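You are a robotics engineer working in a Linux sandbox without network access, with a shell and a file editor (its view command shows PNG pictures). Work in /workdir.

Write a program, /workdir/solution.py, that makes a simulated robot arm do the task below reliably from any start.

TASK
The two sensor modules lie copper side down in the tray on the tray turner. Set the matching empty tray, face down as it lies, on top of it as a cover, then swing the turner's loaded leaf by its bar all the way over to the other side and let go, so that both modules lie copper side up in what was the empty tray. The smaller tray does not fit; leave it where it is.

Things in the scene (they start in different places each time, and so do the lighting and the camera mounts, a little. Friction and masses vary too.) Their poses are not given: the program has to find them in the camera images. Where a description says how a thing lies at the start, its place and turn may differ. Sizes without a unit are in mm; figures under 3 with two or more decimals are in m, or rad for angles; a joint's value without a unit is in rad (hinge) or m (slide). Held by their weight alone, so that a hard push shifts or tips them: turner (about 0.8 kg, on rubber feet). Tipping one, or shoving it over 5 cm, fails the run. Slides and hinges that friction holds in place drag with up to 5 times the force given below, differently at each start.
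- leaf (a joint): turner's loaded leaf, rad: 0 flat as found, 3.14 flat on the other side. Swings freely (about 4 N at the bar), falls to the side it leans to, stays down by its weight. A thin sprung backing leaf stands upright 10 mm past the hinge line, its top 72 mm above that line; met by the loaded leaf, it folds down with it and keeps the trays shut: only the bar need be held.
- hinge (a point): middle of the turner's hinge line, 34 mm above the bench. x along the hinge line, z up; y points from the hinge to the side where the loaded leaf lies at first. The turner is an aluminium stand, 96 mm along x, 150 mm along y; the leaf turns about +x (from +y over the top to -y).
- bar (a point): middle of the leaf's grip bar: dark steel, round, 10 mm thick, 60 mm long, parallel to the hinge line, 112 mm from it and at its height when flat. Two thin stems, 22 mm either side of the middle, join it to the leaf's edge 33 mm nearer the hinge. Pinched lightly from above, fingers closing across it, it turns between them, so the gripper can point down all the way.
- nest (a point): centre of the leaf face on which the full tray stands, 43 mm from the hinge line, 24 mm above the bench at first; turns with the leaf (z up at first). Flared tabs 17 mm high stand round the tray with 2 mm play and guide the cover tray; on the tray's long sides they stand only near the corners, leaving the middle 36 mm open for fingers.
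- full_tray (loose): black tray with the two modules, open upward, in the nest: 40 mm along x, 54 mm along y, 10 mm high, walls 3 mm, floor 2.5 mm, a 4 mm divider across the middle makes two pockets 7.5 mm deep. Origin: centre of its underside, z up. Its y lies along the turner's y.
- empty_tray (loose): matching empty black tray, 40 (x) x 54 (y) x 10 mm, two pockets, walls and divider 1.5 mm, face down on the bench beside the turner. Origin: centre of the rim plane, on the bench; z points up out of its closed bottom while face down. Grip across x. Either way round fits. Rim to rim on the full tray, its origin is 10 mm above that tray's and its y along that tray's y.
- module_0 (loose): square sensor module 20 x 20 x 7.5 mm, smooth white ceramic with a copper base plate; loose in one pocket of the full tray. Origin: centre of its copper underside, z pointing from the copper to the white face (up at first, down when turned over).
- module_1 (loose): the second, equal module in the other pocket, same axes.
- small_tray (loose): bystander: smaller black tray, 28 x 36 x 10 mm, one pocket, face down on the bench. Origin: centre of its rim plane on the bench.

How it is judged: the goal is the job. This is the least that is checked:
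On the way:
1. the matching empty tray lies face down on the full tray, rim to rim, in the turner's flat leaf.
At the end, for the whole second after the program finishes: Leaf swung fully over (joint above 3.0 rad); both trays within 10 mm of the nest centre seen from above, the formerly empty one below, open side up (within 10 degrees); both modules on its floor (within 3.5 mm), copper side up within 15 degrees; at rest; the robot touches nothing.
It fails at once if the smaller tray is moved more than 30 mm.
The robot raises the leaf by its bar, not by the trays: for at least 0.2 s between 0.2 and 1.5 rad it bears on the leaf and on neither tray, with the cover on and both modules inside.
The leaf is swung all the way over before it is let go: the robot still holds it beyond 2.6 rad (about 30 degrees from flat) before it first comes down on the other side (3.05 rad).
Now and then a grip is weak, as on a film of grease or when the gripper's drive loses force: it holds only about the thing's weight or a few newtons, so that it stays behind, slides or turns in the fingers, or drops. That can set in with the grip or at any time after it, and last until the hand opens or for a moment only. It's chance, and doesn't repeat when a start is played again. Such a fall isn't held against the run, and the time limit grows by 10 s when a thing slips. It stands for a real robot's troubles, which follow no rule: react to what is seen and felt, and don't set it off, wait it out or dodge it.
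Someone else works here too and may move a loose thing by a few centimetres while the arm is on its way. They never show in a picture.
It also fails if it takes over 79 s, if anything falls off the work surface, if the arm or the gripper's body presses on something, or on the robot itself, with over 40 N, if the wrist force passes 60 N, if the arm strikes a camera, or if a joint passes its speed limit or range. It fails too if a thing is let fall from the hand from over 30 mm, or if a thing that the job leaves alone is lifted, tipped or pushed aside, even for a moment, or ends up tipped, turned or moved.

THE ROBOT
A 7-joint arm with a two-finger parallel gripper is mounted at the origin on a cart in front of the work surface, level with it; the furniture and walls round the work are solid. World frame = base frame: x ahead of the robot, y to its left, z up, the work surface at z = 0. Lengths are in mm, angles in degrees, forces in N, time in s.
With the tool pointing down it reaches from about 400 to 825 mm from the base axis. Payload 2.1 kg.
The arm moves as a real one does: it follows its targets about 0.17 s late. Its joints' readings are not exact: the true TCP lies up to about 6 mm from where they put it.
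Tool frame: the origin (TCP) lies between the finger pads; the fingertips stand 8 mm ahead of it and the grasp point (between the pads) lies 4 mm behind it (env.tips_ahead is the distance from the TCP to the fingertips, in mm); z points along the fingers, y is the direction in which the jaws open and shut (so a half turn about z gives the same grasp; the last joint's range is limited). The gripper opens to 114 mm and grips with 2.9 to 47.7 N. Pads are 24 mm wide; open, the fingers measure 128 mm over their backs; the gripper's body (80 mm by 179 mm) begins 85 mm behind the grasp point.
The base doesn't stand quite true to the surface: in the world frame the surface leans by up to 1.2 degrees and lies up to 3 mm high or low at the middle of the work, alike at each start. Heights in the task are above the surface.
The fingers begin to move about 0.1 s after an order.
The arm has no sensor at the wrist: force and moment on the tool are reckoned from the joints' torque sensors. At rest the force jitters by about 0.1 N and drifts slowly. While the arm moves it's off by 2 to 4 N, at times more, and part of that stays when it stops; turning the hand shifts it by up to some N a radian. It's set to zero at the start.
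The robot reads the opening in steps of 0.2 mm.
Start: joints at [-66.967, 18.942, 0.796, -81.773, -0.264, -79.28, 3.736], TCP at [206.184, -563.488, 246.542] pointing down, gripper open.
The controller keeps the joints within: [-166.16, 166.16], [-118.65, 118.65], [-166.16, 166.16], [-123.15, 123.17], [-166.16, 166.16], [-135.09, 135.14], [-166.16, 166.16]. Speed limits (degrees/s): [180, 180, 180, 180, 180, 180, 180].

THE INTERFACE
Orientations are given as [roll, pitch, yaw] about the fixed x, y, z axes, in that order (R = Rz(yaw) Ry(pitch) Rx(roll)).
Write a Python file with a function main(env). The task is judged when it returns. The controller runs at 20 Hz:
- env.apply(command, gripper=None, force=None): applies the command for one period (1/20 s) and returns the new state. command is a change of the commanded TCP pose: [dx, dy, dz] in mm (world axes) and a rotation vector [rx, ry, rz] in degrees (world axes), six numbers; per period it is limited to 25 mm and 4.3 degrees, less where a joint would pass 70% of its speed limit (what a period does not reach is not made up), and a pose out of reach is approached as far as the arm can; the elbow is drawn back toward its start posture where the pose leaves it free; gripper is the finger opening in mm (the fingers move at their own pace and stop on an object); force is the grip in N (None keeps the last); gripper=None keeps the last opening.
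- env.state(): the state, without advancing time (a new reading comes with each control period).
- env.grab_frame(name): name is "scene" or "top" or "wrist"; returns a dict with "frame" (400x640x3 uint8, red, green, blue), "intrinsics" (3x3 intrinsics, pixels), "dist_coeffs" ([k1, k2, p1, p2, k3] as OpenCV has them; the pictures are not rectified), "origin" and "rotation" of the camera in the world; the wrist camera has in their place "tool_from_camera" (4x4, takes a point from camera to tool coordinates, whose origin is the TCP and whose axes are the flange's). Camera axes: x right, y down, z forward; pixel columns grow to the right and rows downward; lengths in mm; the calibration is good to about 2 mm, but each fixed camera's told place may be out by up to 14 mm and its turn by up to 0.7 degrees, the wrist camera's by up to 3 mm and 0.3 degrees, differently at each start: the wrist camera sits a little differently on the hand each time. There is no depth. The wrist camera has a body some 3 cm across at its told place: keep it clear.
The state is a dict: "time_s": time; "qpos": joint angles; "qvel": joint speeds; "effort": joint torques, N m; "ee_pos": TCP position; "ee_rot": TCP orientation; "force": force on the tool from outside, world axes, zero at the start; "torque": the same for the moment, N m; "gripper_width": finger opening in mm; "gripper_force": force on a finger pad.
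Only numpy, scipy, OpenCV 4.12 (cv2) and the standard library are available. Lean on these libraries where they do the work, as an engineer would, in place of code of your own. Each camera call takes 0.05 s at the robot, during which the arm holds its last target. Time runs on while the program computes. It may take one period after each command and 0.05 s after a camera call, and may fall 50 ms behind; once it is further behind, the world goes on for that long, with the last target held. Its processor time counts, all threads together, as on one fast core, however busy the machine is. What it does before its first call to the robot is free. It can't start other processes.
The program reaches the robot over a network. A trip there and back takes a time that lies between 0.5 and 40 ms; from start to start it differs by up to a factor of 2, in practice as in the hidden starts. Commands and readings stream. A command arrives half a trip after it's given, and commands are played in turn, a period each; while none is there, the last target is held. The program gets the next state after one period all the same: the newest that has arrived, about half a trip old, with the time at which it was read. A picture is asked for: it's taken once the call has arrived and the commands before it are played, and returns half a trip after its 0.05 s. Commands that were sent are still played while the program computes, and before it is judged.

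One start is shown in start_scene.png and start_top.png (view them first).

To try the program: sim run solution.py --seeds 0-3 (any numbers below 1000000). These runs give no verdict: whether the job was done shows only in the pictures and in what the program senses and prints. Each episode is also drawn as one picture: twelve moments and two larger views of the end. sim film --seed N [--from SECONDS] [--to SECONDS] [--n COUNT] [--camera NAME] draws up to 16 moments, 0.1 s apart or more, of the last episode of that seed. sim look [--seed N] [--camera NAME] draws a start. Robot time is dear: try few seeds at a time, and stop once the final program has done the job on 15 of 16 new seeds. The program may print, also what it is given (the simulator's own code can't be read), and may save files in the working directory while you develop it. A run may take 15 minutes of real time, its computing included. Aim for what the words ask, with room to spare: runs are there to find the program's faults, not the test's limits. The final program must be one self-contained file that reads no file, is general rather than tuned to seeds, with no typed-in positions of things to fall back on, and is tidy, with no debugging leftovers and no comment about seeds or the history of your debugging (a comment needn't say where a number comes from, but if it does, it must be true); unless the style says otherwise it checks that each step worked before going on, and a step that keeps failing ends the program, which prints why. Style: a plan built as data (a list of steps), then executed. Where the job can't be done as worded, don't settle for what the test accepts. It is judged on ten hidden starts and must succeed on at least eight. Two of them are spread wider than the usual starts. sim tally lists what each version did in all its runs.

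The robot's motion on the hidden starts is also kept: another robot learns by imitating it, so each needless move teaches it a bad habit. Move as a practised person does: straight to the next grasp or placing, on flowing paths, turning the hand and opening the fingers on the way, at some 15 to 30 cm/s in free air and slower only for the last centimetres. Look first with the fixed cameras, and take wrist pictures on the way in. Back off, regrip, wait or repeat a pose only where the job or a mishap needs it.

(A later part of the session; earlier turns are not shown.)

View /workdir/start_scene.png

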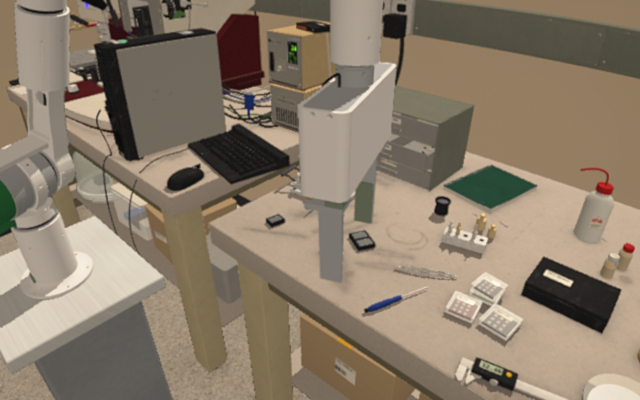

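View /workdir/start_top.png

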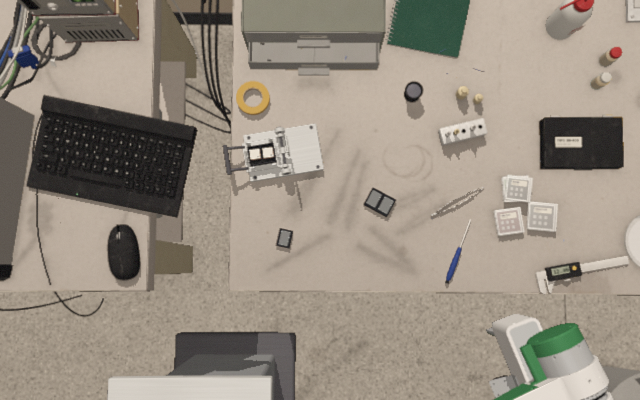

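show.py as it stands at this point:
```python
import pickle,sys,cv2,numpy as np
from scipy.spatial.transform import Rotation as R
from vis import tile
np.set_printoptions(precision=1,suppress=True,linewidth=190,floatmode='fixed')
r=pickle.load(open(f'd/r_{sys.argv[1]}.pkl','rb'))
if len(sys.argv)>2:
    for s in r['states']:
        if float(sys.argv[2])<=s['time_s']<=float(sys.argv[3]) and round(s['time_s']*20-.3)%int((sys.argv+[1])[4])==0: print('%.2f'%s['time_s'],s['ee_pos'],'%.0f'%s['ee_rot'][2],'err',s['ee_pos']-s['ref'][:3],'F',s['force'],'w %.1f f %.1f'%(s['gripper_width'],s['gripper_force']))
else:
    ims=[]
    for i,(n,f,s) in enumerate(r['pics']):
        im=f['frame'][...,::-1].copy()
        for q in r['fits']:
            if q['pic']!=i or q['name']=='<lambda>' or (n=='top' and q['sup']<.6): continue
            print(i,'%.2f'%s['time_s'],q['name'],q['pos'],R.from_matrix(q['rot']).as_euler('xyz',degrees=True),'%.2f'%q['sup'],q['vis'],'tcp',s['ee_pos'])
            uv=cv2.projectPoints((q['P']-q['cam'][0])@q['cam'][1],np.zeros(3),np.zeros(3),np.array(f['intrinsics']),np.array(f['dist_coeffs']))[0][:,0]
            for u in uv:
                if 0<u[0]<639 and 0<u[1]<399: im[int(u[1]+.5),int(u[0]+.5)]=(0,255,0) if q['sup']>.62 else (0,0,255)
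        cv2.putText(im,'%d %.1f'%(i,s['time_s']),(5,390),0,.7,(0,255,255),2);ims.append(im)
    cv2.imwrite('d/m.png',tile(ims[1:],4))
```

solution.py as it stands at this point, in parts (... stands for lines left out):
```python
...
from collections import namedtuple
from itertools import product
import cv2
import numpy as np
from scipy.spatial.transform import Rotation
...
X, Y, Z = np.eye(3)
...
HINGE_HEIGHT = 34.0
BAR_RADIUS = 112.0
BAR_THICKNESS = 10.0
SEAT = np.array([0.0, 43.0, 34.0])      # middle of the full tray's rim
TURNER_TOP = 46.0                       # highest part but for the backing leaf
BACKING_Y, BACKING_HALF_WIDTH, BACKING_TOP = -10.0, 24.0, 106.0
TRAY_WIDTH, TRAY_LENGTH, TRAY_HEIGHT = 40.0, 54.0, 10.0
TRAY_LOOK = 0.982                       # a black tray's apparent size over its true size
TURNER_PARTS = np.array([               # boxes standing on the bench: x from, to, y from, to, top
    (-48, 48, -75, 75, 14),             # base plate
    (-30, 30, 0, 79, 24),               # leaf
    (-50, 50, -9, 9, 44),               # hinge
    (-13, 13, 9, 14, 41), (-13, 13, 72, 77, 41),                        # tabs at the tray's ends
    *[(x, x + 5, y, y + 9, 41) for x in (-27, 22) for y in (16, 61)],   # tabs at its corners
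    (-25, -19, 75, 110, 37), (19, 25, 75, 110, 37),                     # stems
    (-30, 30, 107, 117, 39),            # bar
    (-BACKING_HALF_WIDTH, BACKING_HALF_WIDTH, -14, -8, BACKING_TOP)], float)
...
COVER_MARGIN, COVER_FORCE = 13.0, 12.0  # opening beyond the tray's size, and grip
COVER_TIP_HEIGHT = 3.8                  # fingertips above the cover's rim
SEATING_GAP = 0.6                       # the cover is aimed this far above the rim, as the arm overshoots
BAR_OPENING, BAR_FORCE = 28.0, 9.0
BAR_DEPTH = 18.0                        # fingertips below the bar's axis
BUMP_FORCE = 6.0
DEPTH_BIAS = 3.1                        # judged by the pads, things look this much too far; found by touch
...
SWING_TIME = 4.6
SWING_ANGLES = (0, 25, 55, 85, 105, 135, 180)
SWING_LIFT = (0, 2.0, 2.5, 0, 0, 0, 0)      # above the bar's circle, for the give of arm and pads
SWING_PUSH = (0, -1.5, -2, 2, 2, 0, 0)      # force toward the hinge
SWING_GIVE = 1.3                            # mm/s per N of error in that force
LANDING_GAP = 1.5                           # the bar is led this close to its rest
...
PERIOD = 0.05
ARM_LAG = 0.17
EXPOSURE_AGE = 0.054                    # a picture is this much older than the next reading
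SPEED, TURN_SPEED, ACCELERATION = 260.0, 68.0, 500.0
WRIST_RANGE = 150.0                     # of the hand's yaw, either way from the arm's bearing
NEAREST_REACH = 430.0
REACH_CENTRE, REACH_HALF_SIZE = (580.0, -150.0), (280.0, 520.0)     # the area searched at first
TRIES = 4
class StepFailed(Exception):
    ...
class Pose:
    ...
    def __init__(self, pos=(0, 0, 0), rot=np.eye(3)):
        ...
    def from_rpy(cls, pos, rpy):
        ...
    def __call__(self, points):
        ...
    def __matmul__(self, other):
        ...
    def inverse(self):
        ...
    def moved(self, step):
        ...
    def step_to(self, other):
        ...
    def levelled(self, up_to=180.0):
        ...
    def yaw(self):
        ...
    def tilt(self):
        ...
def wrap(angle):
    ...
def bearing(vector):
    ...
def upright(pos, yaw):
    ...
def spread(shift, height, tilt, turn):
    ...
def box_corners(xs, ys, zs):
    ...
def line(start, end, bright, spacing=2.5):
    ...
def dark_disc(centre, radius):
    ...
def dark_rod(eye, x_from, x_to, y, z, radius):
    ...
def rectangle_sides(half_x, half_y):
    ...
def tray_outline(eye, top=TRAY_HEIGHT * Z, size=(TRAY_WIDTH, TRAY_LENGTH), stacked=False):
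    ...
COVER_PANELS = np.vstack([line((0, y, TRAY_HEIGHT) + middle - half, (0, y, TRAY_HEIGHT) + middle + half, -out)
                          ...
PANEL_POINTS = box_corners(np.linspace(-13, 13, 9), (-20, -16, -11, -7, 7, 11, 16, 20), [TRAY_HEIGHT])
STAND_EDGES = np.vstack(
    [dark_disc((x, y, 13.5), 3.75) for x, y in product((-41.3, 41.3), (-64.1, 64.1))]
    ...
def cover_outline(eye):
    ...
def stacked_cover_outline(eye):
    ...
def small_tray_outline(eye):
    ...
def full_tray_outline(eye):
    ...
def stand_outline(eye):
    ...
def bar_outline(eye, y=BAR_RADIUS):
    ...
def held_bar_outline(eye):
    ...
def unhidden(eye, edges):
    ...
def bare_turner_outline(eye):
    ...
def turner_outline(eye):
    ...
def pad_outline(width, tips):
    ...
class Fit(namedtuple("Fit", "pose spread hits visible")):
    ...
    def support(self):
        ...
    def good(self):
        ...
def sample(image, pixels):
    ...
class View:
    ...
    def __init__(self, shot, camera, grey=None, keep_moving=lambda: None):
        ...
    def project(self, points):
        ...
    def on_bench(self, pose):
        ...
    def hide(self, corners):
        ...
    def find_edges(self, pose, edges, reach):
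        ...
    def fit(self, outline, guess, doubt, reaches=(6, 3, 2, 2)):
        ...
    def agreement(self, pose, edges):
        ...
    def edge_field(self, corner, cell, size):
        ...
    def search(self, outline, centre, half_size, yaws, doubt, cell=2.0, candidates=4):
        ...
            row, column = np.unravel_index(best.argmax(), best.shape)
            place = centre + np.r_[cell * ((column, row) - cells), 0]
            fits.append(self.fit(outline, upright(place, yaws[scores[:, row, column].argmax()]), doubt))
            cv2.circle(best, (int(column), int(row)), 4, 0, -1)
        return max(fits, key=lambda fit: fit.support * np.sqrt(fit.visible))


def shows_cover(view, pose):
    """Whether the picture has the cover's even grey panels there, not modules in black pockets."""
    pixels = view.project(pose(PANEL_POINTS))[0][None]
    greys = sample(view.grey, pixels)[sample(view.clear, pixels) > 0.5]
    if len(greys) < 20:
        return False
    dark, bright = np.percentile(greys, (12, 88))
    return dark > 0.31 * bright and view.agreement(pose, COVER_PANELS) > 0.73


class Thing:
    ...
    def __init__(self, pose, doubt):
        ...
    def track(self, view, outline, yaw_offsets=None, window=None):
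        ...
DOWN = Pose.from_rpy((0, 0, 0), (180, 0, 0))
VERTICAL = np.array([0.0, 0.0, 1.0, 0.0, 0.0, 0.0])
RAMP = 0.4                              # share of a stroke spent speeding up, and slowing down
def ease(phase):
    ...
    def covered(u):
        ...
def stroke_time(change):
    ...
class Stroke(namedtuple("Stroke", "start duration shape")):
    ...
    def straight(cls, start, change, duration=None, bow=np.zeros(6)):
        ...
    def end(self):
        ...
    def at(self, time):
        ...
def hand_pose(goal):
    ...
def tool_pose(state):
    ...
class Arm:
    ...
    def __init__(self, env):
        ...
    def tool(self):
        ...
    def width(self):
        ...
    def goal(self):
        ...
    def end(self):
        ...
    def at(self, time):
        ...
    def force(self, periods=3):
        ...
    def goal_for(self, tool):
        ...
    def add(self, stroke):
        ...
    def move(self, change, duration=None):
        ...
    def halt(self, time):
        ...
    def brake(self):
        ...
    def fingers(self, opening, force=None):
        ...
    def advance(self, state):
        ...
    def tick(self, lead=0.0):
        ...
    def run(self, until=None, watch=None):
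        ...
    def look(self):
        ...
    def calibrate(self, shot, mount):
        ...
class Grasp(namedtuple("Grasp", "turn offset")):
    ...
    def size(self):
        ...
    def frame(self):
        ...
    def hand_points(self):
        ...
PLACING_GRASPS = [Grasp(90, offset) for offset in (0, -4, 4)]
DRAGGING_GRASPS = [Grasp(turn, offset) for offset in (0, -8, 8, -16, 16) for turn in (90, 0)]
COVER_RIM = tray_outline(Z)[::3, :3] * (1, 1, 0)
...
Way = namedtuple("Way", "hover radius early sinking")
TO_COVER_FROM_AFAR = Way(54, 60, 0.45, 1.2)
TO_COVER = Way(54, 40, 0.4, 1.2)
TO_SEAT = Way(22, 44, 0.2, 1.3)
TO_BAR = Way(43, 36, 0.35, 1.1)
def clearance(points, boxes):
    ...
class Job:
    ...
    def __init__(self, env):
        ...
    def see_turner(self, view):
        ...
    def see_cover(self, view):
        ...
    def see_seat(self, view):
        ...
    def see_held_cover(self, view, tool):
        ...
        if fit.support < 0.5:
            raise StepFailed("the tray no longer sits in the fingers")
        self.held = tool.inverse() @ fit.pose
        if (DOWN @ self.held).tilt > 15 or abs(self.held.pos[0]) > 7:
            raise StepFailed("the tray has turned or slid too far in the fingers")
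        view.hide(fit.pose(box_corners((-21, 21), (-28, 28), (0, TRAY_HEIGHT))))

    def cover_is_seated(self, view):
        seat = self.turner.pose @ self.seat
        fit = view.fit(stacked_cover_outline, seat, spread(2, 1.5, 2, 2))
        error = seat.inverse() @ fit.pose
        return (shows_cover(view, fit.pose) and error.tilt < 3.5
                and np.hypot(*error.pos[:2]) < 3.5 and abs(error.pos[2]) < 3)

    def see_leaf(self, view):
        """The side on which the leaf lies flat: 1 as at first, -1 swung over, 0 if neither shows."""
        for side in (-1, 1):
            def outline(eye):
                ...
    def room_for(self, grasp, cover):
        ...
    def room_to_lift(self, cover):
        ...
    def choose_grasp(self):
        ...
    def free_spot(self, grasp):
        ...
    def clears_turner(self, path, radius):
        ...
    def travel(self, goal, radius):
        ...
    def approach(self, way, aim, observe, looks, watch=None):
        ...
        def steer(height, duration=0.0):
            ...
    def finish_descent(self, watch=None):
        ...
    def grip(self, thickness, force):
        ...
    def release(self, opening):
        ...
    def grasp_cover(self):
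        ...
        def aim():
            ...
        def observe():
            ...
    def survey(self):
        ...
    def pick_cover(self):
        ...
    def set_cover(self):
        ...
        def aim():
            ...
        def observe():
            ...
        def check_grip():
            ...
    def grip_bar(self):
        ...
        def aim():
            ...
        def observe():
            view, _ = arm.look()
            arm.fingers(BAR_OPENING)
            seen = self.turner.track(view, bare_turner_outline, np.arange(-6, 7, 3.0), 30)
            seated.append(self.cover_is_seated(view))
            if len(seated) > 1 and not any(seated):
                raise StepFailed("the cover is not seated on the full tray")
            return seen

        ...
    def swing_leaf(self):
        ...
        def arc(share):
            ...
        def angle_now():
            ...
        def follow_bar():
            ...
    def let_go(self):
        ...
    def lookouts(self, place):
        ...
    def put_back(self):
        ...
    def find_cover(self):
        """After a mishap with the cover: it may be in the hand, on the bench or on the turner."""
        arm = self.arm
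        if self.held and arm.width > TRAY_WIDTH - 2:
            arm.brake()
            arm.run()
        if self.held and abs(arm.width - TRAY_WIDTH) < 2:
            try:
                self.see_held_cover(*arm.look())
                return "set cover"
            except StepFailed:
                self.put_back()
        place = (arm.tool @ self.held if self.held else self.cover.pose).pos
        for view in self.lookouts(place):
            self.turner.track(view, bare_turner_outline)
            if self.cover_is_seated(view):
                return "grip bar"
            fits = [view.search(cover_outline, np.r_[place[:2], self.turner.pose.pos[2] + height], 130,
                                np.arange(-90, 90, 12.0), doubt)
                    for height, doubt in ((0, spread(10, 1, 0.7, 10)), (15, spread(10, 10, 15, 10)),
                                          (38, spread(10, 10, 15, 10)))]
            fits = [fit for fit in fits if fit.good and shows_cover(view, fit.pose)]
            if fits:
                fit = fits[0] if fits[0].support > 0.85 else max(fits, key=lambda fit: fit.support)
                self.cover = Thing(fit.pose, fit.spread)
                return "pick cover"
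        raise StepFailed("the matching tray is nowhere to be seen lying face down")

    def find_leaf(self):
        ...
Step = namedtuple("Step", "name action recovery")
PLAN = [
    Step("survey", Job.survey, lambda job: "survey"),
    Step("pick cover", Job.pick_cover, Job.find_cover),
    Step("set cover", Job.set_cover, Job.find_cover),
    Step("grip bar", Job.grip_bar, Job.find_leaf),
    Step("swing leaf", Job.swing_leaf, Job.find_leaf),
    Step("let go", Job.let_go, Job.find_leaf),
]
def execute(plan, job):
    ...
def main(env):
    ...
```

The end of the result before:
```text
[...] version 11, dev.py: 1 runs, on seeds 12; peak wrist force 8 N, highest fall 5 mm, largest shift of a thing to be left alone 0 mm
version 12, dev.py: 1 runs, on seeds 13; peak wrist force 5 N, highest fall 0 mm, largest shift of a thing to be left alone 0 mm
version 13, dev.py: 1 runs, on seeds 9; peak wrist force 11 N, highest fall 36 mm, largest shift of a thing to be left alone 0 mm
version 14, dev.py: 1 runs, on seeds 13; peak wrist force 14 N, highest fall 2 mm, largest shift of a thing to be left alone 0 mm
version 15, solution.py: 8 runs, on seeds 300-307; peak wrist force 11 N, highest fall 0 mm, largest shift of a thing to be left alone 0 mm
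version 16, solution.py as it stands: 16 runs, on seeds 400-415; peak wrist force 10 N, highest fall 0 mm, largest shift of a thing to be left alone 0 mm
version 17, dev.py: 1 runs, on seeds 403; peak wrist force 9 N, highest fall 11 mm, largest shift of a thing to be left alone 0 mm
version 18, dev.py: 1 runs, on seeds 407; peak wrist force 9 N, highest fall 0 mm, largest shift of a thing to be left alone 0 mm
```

```bash
cd /workdir && cp solution.py v16.py && python3 - <<'E'
s=open('solution.py').read()
def rep(a,b):
    global s
    assert s.count(a)==1,a
    s=s.replace(a,b)
rep('''def shows_cover(view, pose):''','''def shows_cover(view, pose, least_agreement):''')
rep('''view.agreement(pose, COVER_PANELS) > 0.73''','''view.agreement(pose, COVER_PANELS) > least_agreement''')
rep('''    def cover_is_seated(self, view):
        seat = self.turner.pose @ self.seat
''','''    def cover_is_seated(self, view):
        """Only a close view counts: from afar the two modules look like the cover's panels."""
        seat = self.turner.pose @ self.seat
        if np.linalg.norm(view.camera.pos - seat.pos) > CLOSE_VIEW:
            return False
''')
rep('''(shows_cover(view, fit.pose) and error.tilt''','''(shows_cover(view, fit.pose, 0.85) and error.tilt''')
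rep('''if len(seated) > 1 and not any(seated):''','''if len(seated) > 1 and not any(seated[-2:]):''')
rep('''            fits = [fit for fit in fits if fit.good and shows_cover(view, fit.pose)]
''','''            full_tray = self.turner.pose(SEAT - TRAY_HEIGHT * Z)
            fits = [fit for fit in fits if fit.good and shows_cover(view, fit.pose, 0.73)
                    and np.linalg.norm(fit.pose.pos - full_tray) > 6]
''')
rep('''TRIES = 4
''','''CLOSE_VIEW = 305.0                      # camera distance up to which cover and modules can be told apart
TRIES = 4
''')
open('solution.py','w').write(s)
E
(cat solution.py; echo "FAULT=('cover',70)"; cat inject.py tail.py) > dev.py; sim run dev.py --seeds 403,421,422
```

```text
seed 403: ran (12.67 s, 0.62 s of it while the program computed)
  peaks (forces smoothed over 0.04 s; joint_speed as a share of its limit): {'wrist_N': 2.16, 'joint_speed': 0.36}; upsets: ['empty_tray was moved 28 mm at 2.2 s']
  printed:
      0.0 s  survey
      0.0 s  pick cover
      4.6 s  set cover
    INJECT ('cover', 70) [-65.95  26.63  70.  ]
      6.0 s  set cover failed: the tray has turned or slid too far in the fingers
       seated False [ 0.21 -1.47 -1.15] 0.5
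       seated False [ 0.68 -2.11 -1.9 ] 1.1
       seated False [ 0.23 -0.15 -1.29] 0.4
    Giving up: the matching tray is nowhere to be seen lying face down.
    tag 146979 pad [ 2.38  0.55 -1.94]
seed 421: ran (23.63 s, 0.57 s of it while the program computed)
  peaks (forces smoothed over 0.04 s; joint_speed as a share of its limit): {'wrist_N': 7.55, 'joint_speed': 0.4}; upsets: ['empty_tray was moved 26 mm at 2.7 s']
  printed:
      0.0 s  survey
      0.0 s  pick cover
      5.6 s  set cover
    INJECT ('cover', 70) [-55.55  63.5   68.02]
      7.2 s  set cover failed: the tray slipped out of the fingers
       seated False [-0.76 -1.27  0.15] 0.3
      8.6 s  pick cover
     10.5 s  set cover
     12.8 s  grip bar
     16.5 s  swing leaf
     20.8 s  let go
       leaf -1 turner shift [ 2.03 -0.5  -0.2 ] -1.8
    Done: the leaf lies swung over.
    tag 144253 pad [-0.43 -1.48 -0.7 ]
seed 422: ran (27.26 s, 0.6 s of it while the program computed)
  peaks (forces smoothed over 0.04 s; joint_speed as a share of its limit): {'wrist_N': 11.96, 'joint_speed': 0.58}; upsets: ['empty_tray was moved 25 mm at 2.9 s']
  printed:
      0.0 s  survey
      0.0 s  pick cover
      5.4 s  set cover
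    INJECT ('cover', 70) [-63.62  72.06  68.46]
      7.1 s  set cover failed: the tray slipped out of the fingers
       seated False [-0.19 -2.66 -3.13] 2.3
       seated False [-0.22 -1.66 -1.36] 0.8
     10.4 s  pick cover
     13.4 s  set cover
     16.4 s  grip bar
     20.1 s  swing leaf
     24.4 s  let go
       leaf -1 turner shift [ 0.45 -3.59 -0.32] -1.4
    Done: the leaf lies swung over.
    tag 150899 pad [ 0.81 -3.15 -2.71]
seed 403 drawn, picture: /workdir/pics/film_55_403.png
seed 421 drawn, picture: /workdir/pics/film_55_421.png
seed 422 drawn, picture: /workdir/pics/film_55_422.png
3 run
```

```bash
cd /workdir && python3 show.py 150899 >/dev/null; cp d/m.png d/m2.png; python3 show.py 144253 >/dev/null; python3 -c "
import cv2,numpy as np
a=np.vstack([cv2.imread('d/m.png'),cv2.imread('d/m2.png')]);cv2.imwrite('d/m.png',cv2.resize(a,None,fx=.6,fy=.6,interpolation=cv2.INTER_AREA))"
```

View /workdir/d/m.png

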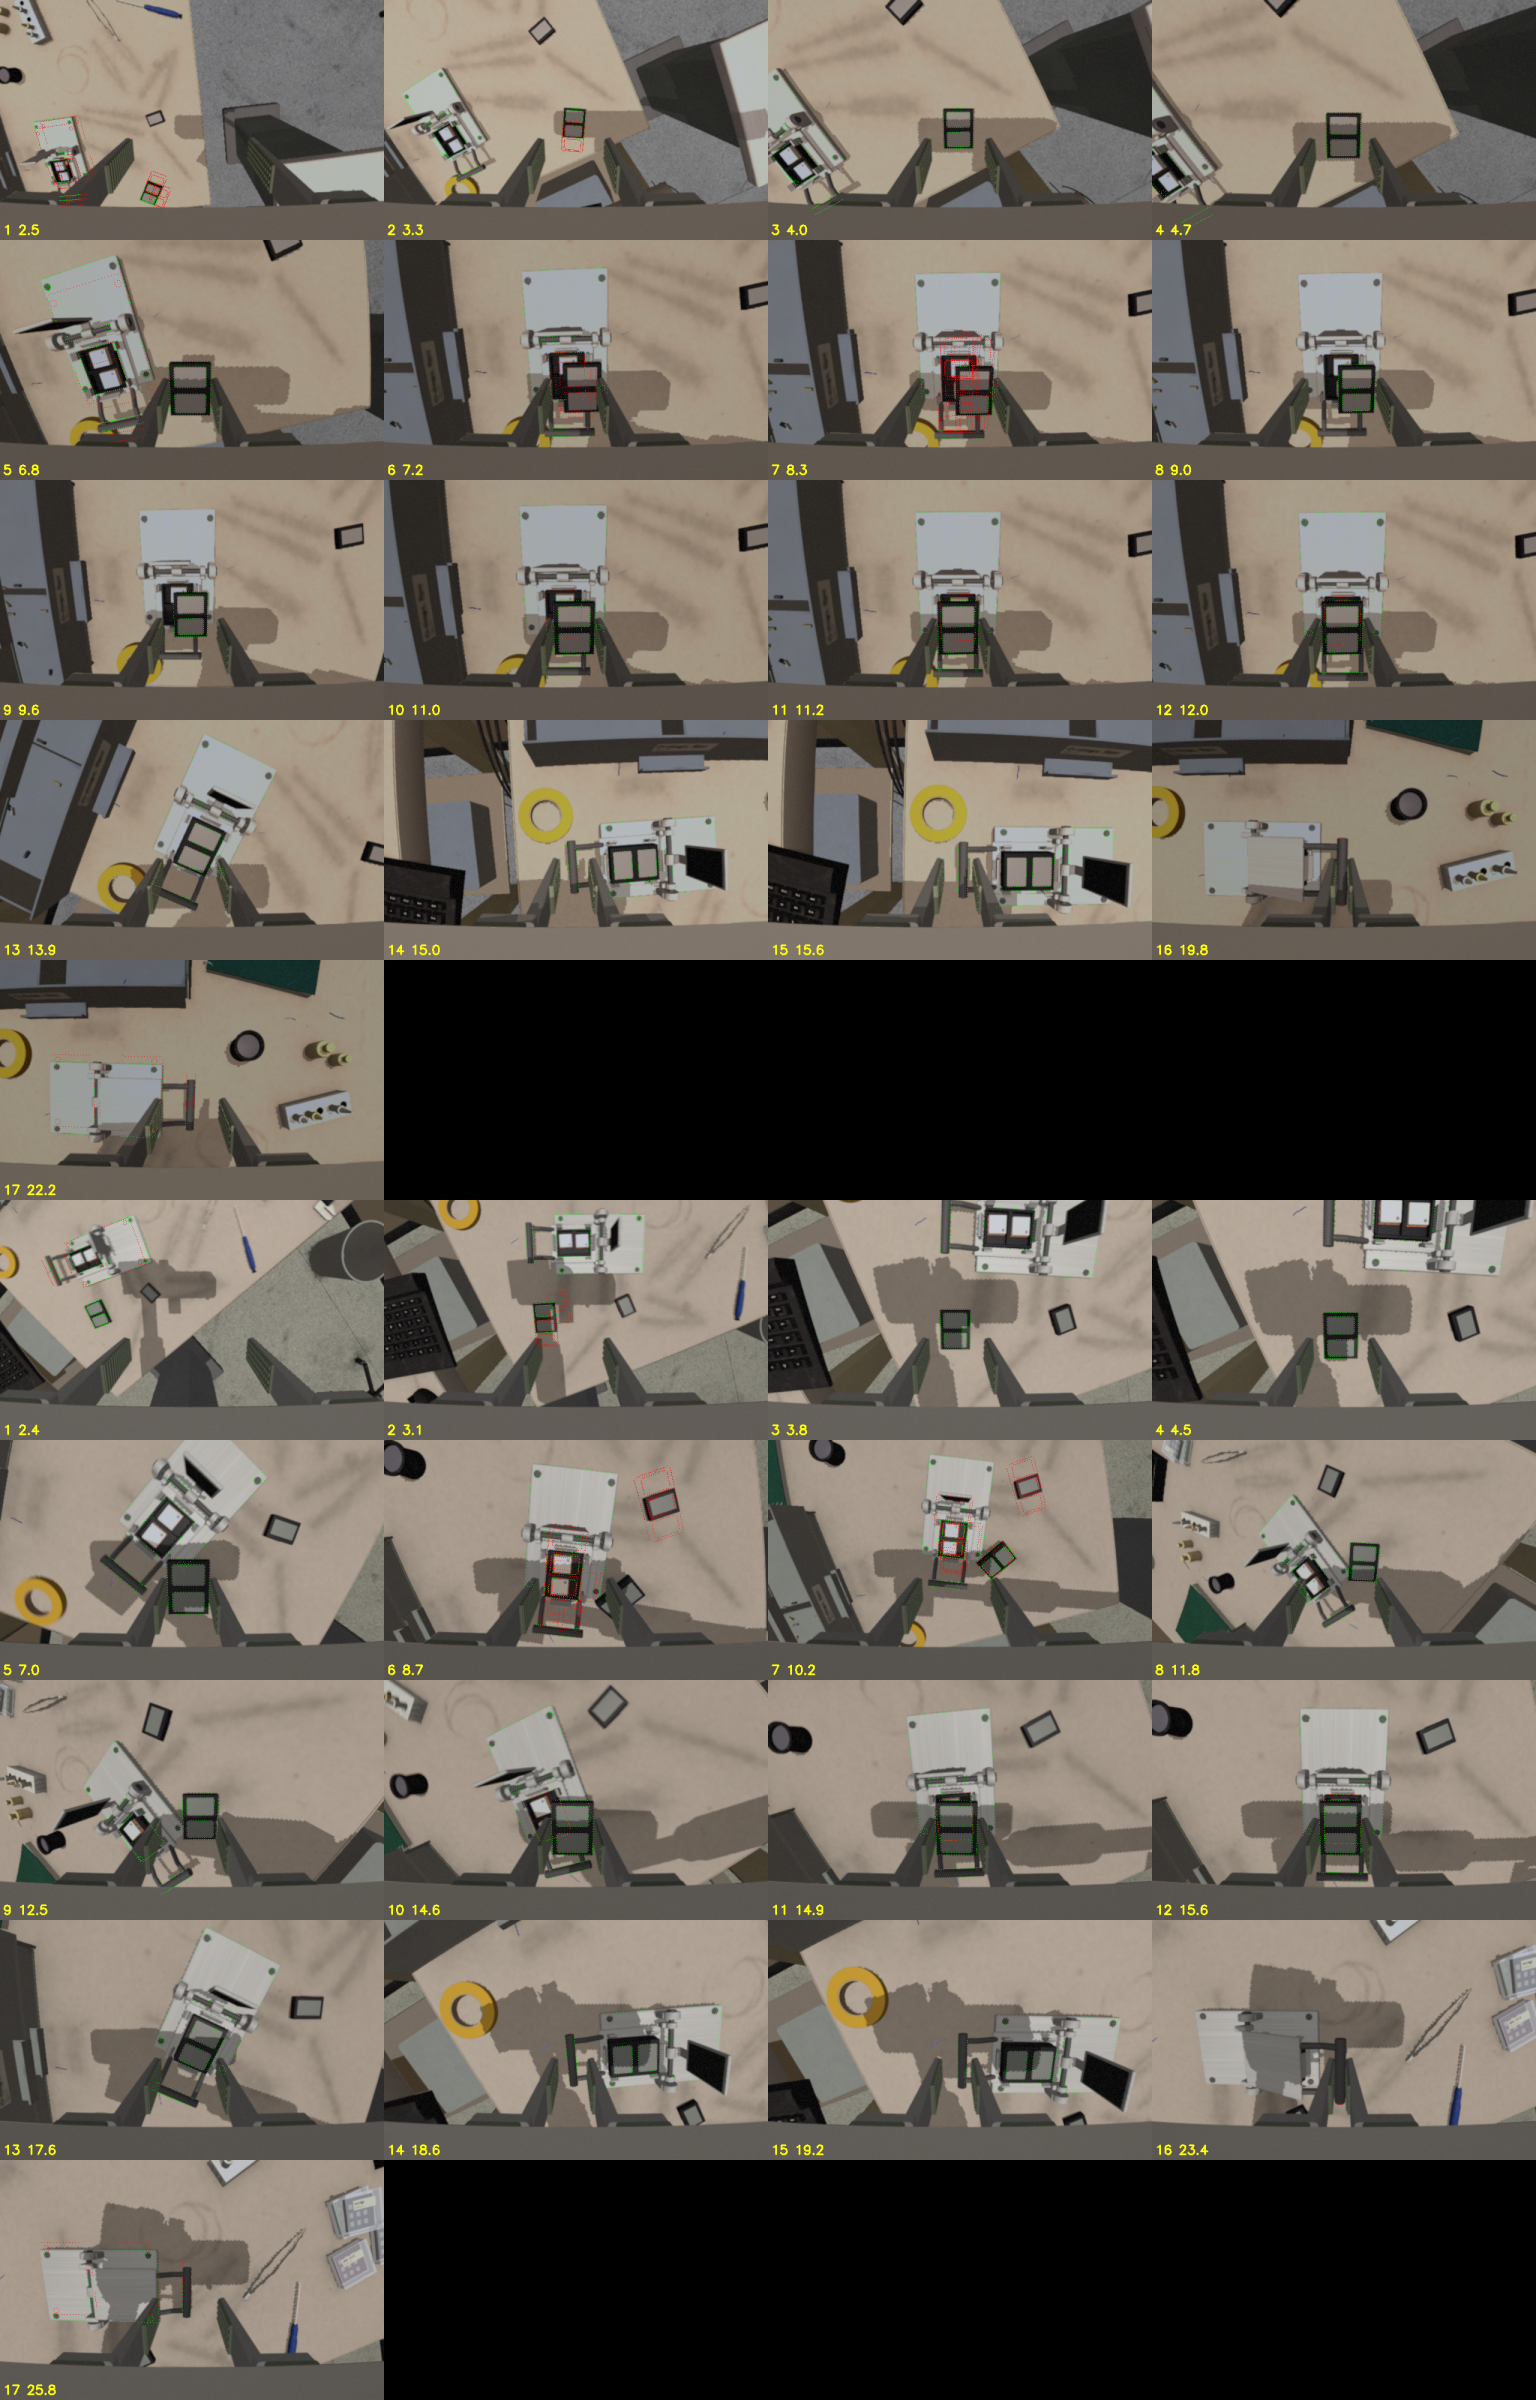

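```bash
cd /workdir && sed -i 's/return dark > 0.31 \* bright/return dark > 0.26 * bright/' solution.py && diff v16.py solution.py; sim run solution.py --seeds 500-515 > final.txt; grep -v "s  \(survey\|pick cover\|set cover\|grip bar\|swing leaf\|let go\)$" final.txt | grep -v printed; sim tally | tail -2
```

```text
61a62
> CLOSE_VIEW = 305.0                      # camera distance up to which cover and modules can be told apart
388c389
< def shows_cover(view, pose):
---
> def shows_cover(view, pose, least_agreement):
395c396
<     return dark > 0.31 * bright and view.agreement(pose, COVER_PANELS) > 0.73
---
>     return dark > 0.26 * bright and view.agreement(pose, COVER_PANELS) > least_agreement
683a685
>         """Only a close view counts: from afar the two modules look like the cover's panels."""
684a687,688
>         if np.linalg.norm(view.camera.pos - seat.pos) > CLOSE_VIEW:
>             return False
687c691
<         return (shows_cover(view, fit.pose) and error.tilt < 3.5
---
>         return (shows_cover(view, fit.pose, 0.85) and error.tilt < 3.5
959c963
<             if len(seated) > 1 and not any(seated):
---
>             if len(seated) > 1 and not any(seated[-2:]):
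1077c1081,1083
<             fits = [fit for fit in fits if fit.good and shows_cover(view, fit.pose)]
---
>             full_tray = self.turner.pose(SEAT - TRAY_HEIGHT * Z)
>             fits = [fit for fit in fits if fit.good and shows_cover(view, fit.pose, 0.73)
>                     and np.linalg.norm(fit.pose.pos - full_tray) > 6]
seed 500: ran (20.23 s, 0.51 s of it while the program computed)
  peaks (forces smoothed over 0.04 s; joint_speed as a share of its limit): {'wrist_N': 10.65, 'joint_speed': 0.38}; upsets: ['empty_tray was moved 22 mm at 3.0 s']
    Done: the leaf lies swung over.
seed 501: ran (18.67 s, 0.51 s of it while the program computed)
  peaks (forces smoothed over 0.04 s; joint_speed as a share of its limit): {'wrist_N': 8.11, 'joint_speed': 0.51}
    Done: the leaf lies swung over.
seed 502: ran (19.02 s, 0.54 s of it while the program computed)
  peaks (forces smoothed over 0.04 s; joint_speed as a share of its limit): {'wrist_N': 7.89, 'joint_speed': 0.38}; upsets: ['empty_tray was moved 20 mm at 2.6 s']
    Done: the leaf lies swung over.
seed 503: ran (18.32 s, 0.49 s of it while the program computed)
  peaks (forces smoothed over 0.04 s; joint_speed as a share of its limit): {'wrist_N': 7.91, 'joint_speed': 0.57}
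    Done: the leaf lies swung over.
seed 504: ran (18.08 s, 0.52 s of it while the program computed)
  peaks (forces smoothed over 0.04 s; joint_speed as a share of its limit): {'wrist_N': 8.48, 'joint_speed': 0.5}
    Done: the leaf lies swung over.
seed 505: ran (18.39 s, 0.55 s of it while the program computed)
  peaks (forces smoothed over 0.04 s; joint_speed as a share of its limit): {'wrist_N': 9.67, 'joint_speed': 0.4}
    Done: the leaf lies swung over.
seed 506: ran (18.52 s, 0.53 s of it while the program computed)
  peaks (forces smoothed over 0.04 s; joint_speed as a share of its limit): {'wrist_N': 6.35, 'joint_speed': 0.54}; upsets: ['empty_tray was moved 34 mm at 2.4 s']
    Done: the leaf lies swung over.
seed 507: ran (18.81 s, 0.52 s of it while the program computed)
  peaks (forces smoothed over 0.04 s; joint_speed as a share of its limit): {'wrist_N': 7.13, 'joint_speed': 0.39}
    Done: the leaf lies swung over.
seed 508: ran (18.84 s, 0.49 s of it while the program computed)
  peaks (forces smoothed over 0.04 s; joint_speed as a share of its limit): {'wrist_N': 9.05, 'joint_speed': 0.39}; upsets: ['empty_tray was moved 34 mm at 2.6 s']
    Done: the leaf lies swung over.
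seed 509: ran (19.2 s, 0.42 s of it while the program computed)
  peaks (forces smoothed over 0.04 s; joint_speed as a share of its limit): {'wrist_N': 8.82, 'joint_speed': 0.56}
    Done: the leaf lies swung over.
seed 510: ran (18.94 s, 0.47 s of it while the program computed)
  peaks (forces smoothed over 0.04 s; joint_speed as a share of its limit): {'wrist_N': 8.21, 'joint_speed': 0.39}
    Done: the leaf lies swung over.
seed 511: ran (18.66 s, 0.47 s of it while the program computed)
  peaks (forces smoothed over 0.04 s; joint_speed as a share of its limit): {'wrist_N': 7.56, 'joint_speed': 0.6}
    Done: the leaf lies swung over.
seed 512: ran (19.27 s, 0.55 s of it while the program computed)
  peaks (forces smoothed over 0.04 s; joint_speed as a share of its limit): {'wrist_N': 9.25, 'joint_speed': 0.59}
    Done: the leaf lies swung over.
seed 513: ran (23.8 s, 0.59 s of it while the program computed)
  peaks (forces smoothed over 0.04 s; joint_speed as a share of its limit): {'wrist_N': 8.55, 'joint_speed': 0.38}; upsets: ['empty_tray was moved 31 mm at 2.9 s']
      6.1 s  set cover failed: the tray slipped out of the fingers
    Done: the leaf lies swung over.
seed 514: ran (22.21 s, 0.41 s of it while the program computed)
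  peaks (forces smoothed over 0.04 s; joint_speed as a share of its limit): {'wrist_N': 6.9, 'joint_speed': 0.47}
      4.5 s  set cover failed: the tray slipped out of the fingers
    Done: the leaf lies swung over.
seed 515: ran (18.47 s, 0.44 s of it while the program computed)
  peaks (forces smoothed over 0.04 s; joint_speed as a share of its limit): {'wrist_N': 12.64, 'joint_speed': 0.48}
    Done: the leaf lies swung over.
seed 500 drawn, picture: /workdir/pics/film_71_500.png
seed 501 drawn, picture: /workdir/pics/film_71_501.png
seed 502 drawn, picture: /workdir/pics/film_71_502.png
seed 503 drawn, picture: /workdir/pics/film_71_503.png
seed 504 drawn, picture: /workdir/pics/film_71_504.png
seed 505 drawn, picture: /workdir/pics/film_71_505.png
seed 506 drawn, picture: /workdir/pics/film_71_506.png
seed 507 drawn, picture: /workdir/pics/film_71_507.png
seed 508 drawn, picture: /workdir/pics/film_71_508.png
seed 509 drawn, picture: /workdir/pics/film_71_509.png
seed 510 drawn, picture: /workdir/pics/film_71_510.png
seed 511 drawn, picture: /workdir/pics/film_71_511.png
seed 512 drawn, picture: /workdir/pics/film_71_512.png
seed 513 drawn, picture: /workdir/pics/film_71_513.png
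seed 514 drawn, picture: /workdir/pics/film_71_514.png
seed 515 drawn, picture: /workdir/pics/film_71_515.png
16 run
version 19, dev.py: 3 runs, on seeds 403,421-422; peak wrist force 12 N, highest fall 12 mm, largest shift of a thing to be left alone 0 mm
version 20, solution.py as it stands: 16 runs, on seeds 500-515; peak wrist force 13 N, highest fall 0 mm, largest shift of a thing to be left alone 0 mm
```

```bash
cd /workdir && python3 - <<'E'
import re,subprocess,cv2,numpy as np
txt=open('final.txt').read()
ims=[]
for m in re.finditer(r'seed (\d+): ran.*?([\d.]+) s  swing leaf',txt,re.S):
    s,t=m.group(1),float(m.group(2))
    o=subprocess.run(f'sim film --seed {s} --from {t-.6:.1f} --to {t-.5:.1f} --n 1 --camera wrist',shell=True,capture_output=True,text=True)
    p=re.search(r'/workdir/\S+\.png',o.stdout+o.stderr)
    if not p: print(o.stdout,o.stderr);break
    a=cv2.imread(p.group(0));
    if s=='500': print(a.shape)
    h=a.shape[0]; a=a[:, :int(h*1.6)] if a.shape[1]>h*1.7 else a
    e=cv2.imread(f'pics/film_71_{s}.png')[675:1050,:600]
    a=np.hstack([cv2.resize(x,(400,250),interpolation=cv2.INTER_AREA) for x in (a,e)])
    cv2.putText(a,s,(5,240),0,.7,(0,255,255),2);ims.append(a)
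cv2.imwrite('d/m.png',np.vstack([np.hstack(ims[i:i+2]) for i in range(0,16,2)]))
E
grep -A14 "seed 51[34]: ran" final.txt; python3 -m pyflakes solution.py 2>&1 | head -3
```

View /workdir/d/m.png

```text
(450, 1200, 3)
seed 513: ran (23.8 s, 0.59 s of it while the program computed)
  peaks (forces smoothed over 0.04 s; joint_speed as a share of its limit): {'wrist_N': 8.55, 'joint_speed': 0.38}; upsets: ['empty_tray was moved 31 mm at 2.9 s']
  printed:
      0.0 s  survey
      0.0 s  pick cover
      5.7 s  set cover
      6.1 s  set cover failed: the tray slipped out of the fingers
      7.5 s  pick cover
      9.3 s  set cover
     12.9 s  grip bar
     16.6 s  swing leaf
     21.0 s  let go
    Done: the leaf lies swung over.
seed 514: ran (22.21 s, 0.41 s of it while the program computed)
  peaks (forces smoothed over 0.04 s; joint_speed as a share of its limit): {'wrist_N': 6.9, 'joint_speed': 0.47}
  printed:
      0.0 s  survey
      0.0 s  pick cover
      4.1 s  set cover
      4.5 s  set cover failed: the tray slipped out of the fingers
      5.9 s  pick cover
      7.7 s  set cover
     11.4 s  grip bar
     15.1 s  swing leaf
     19.4 s  let go
    Done: the leaf lies swung over.
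seed 515: ran (18.47 s, 0.44 s of it while the program computed)
  peaks (forces smoothed over 0.04 s; joint_speed as a share of its limit): {'wrist_N': 12.64, 'joint_speed': 0.48}
```

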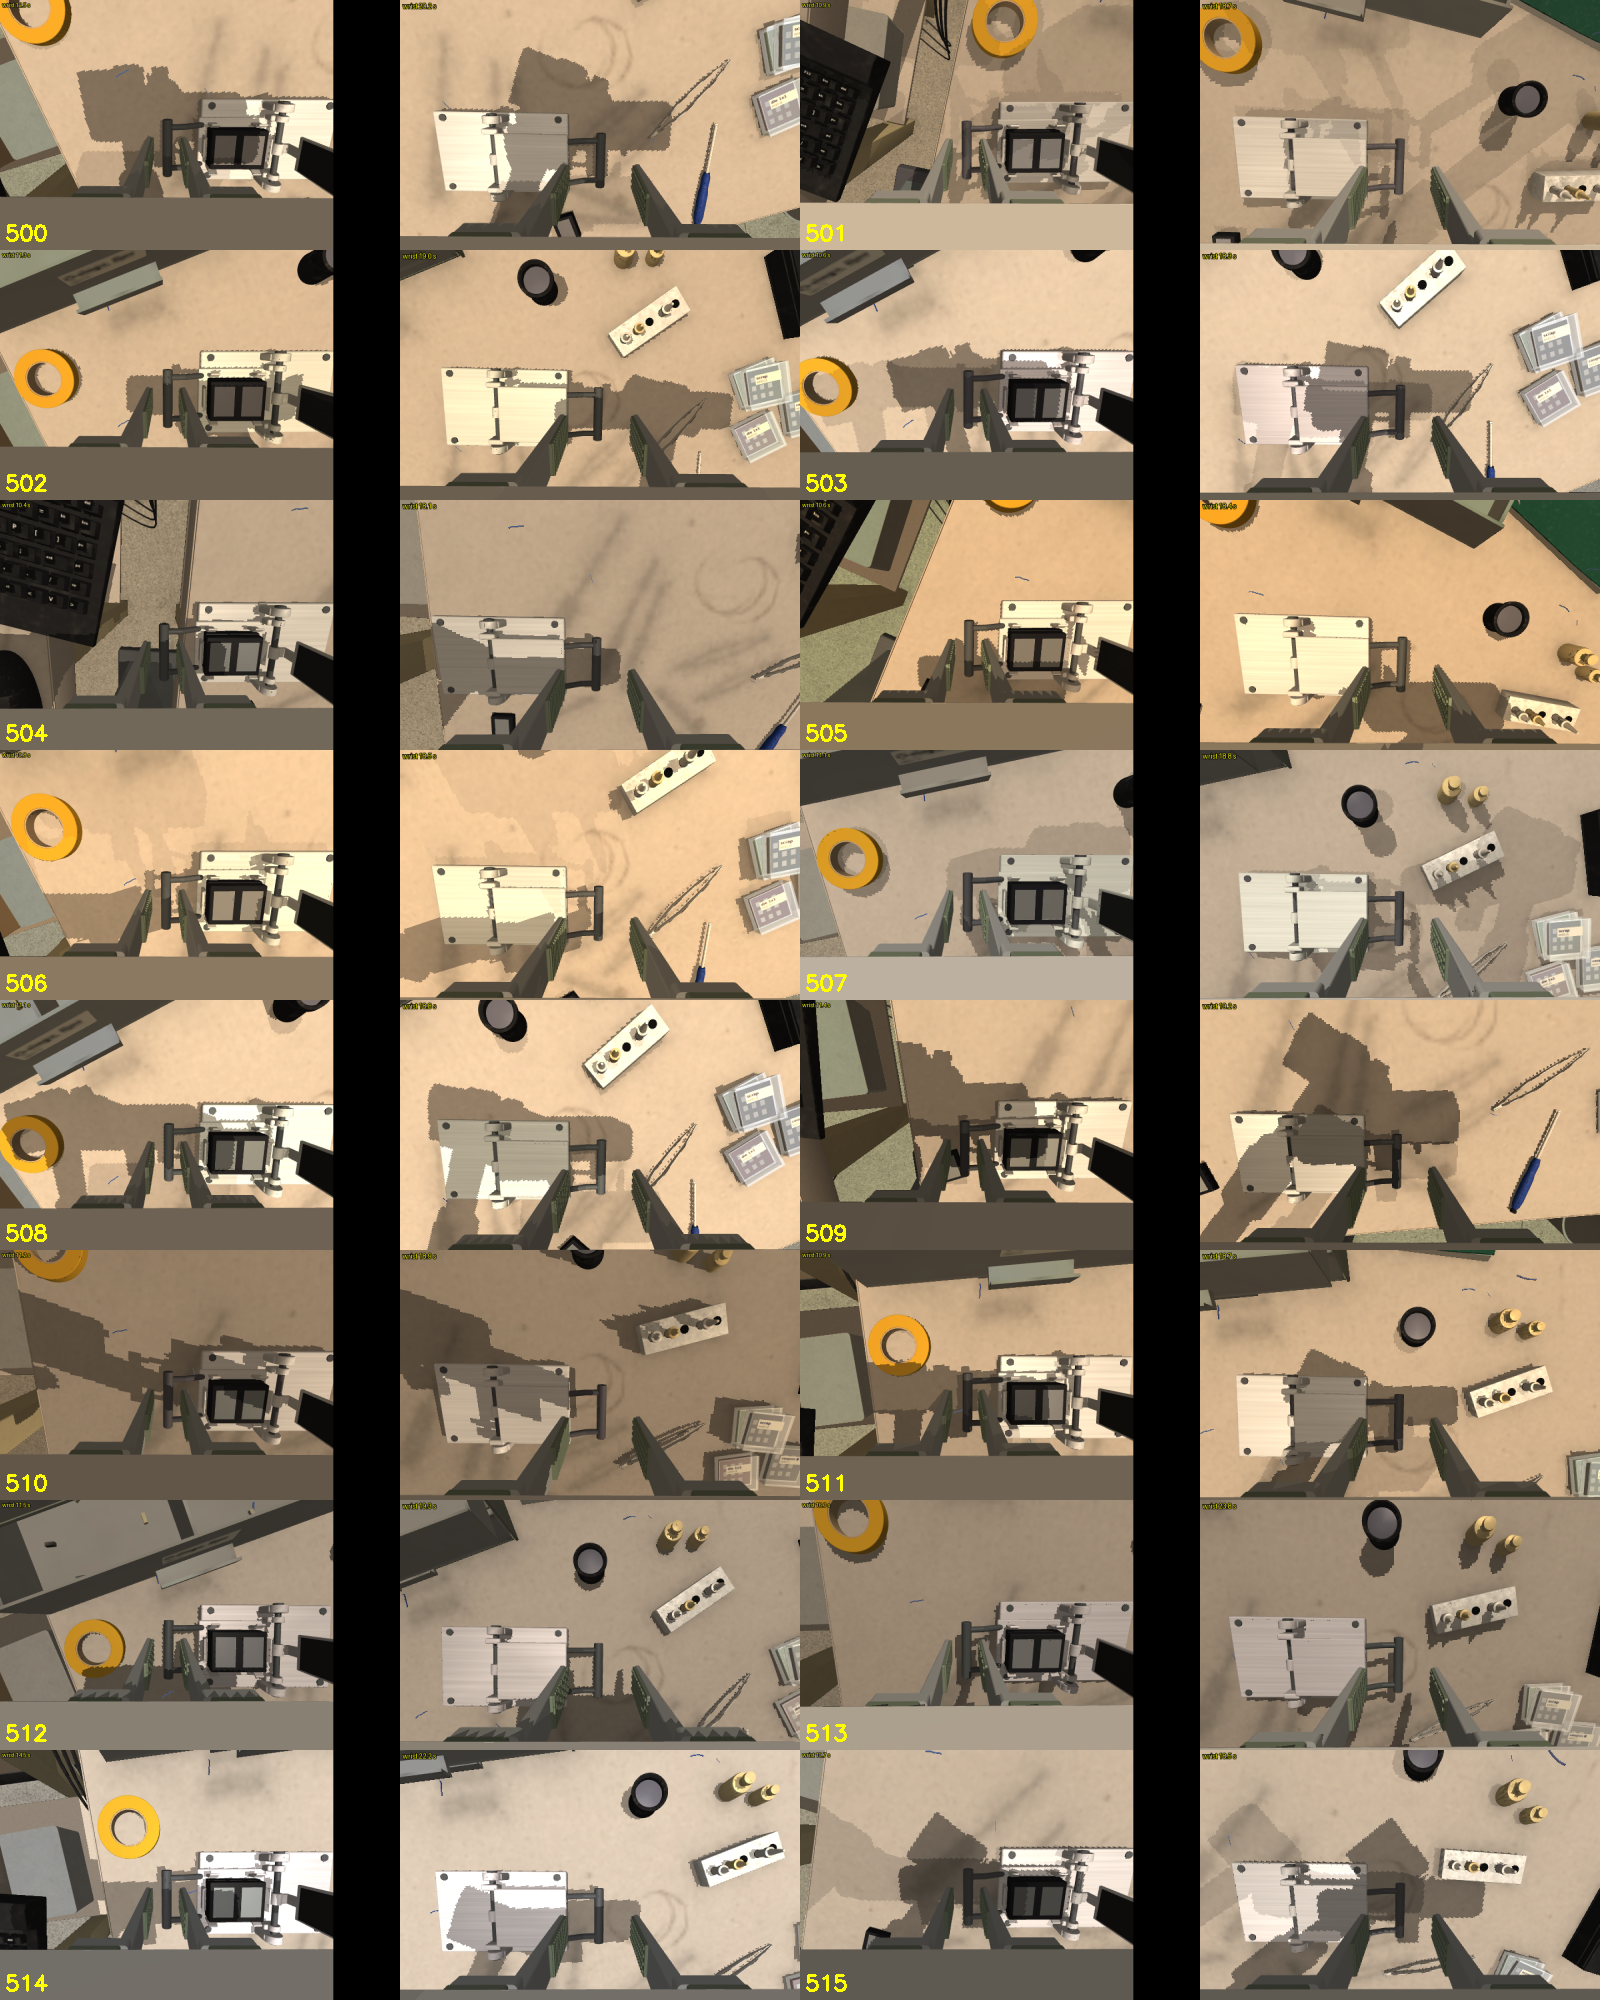

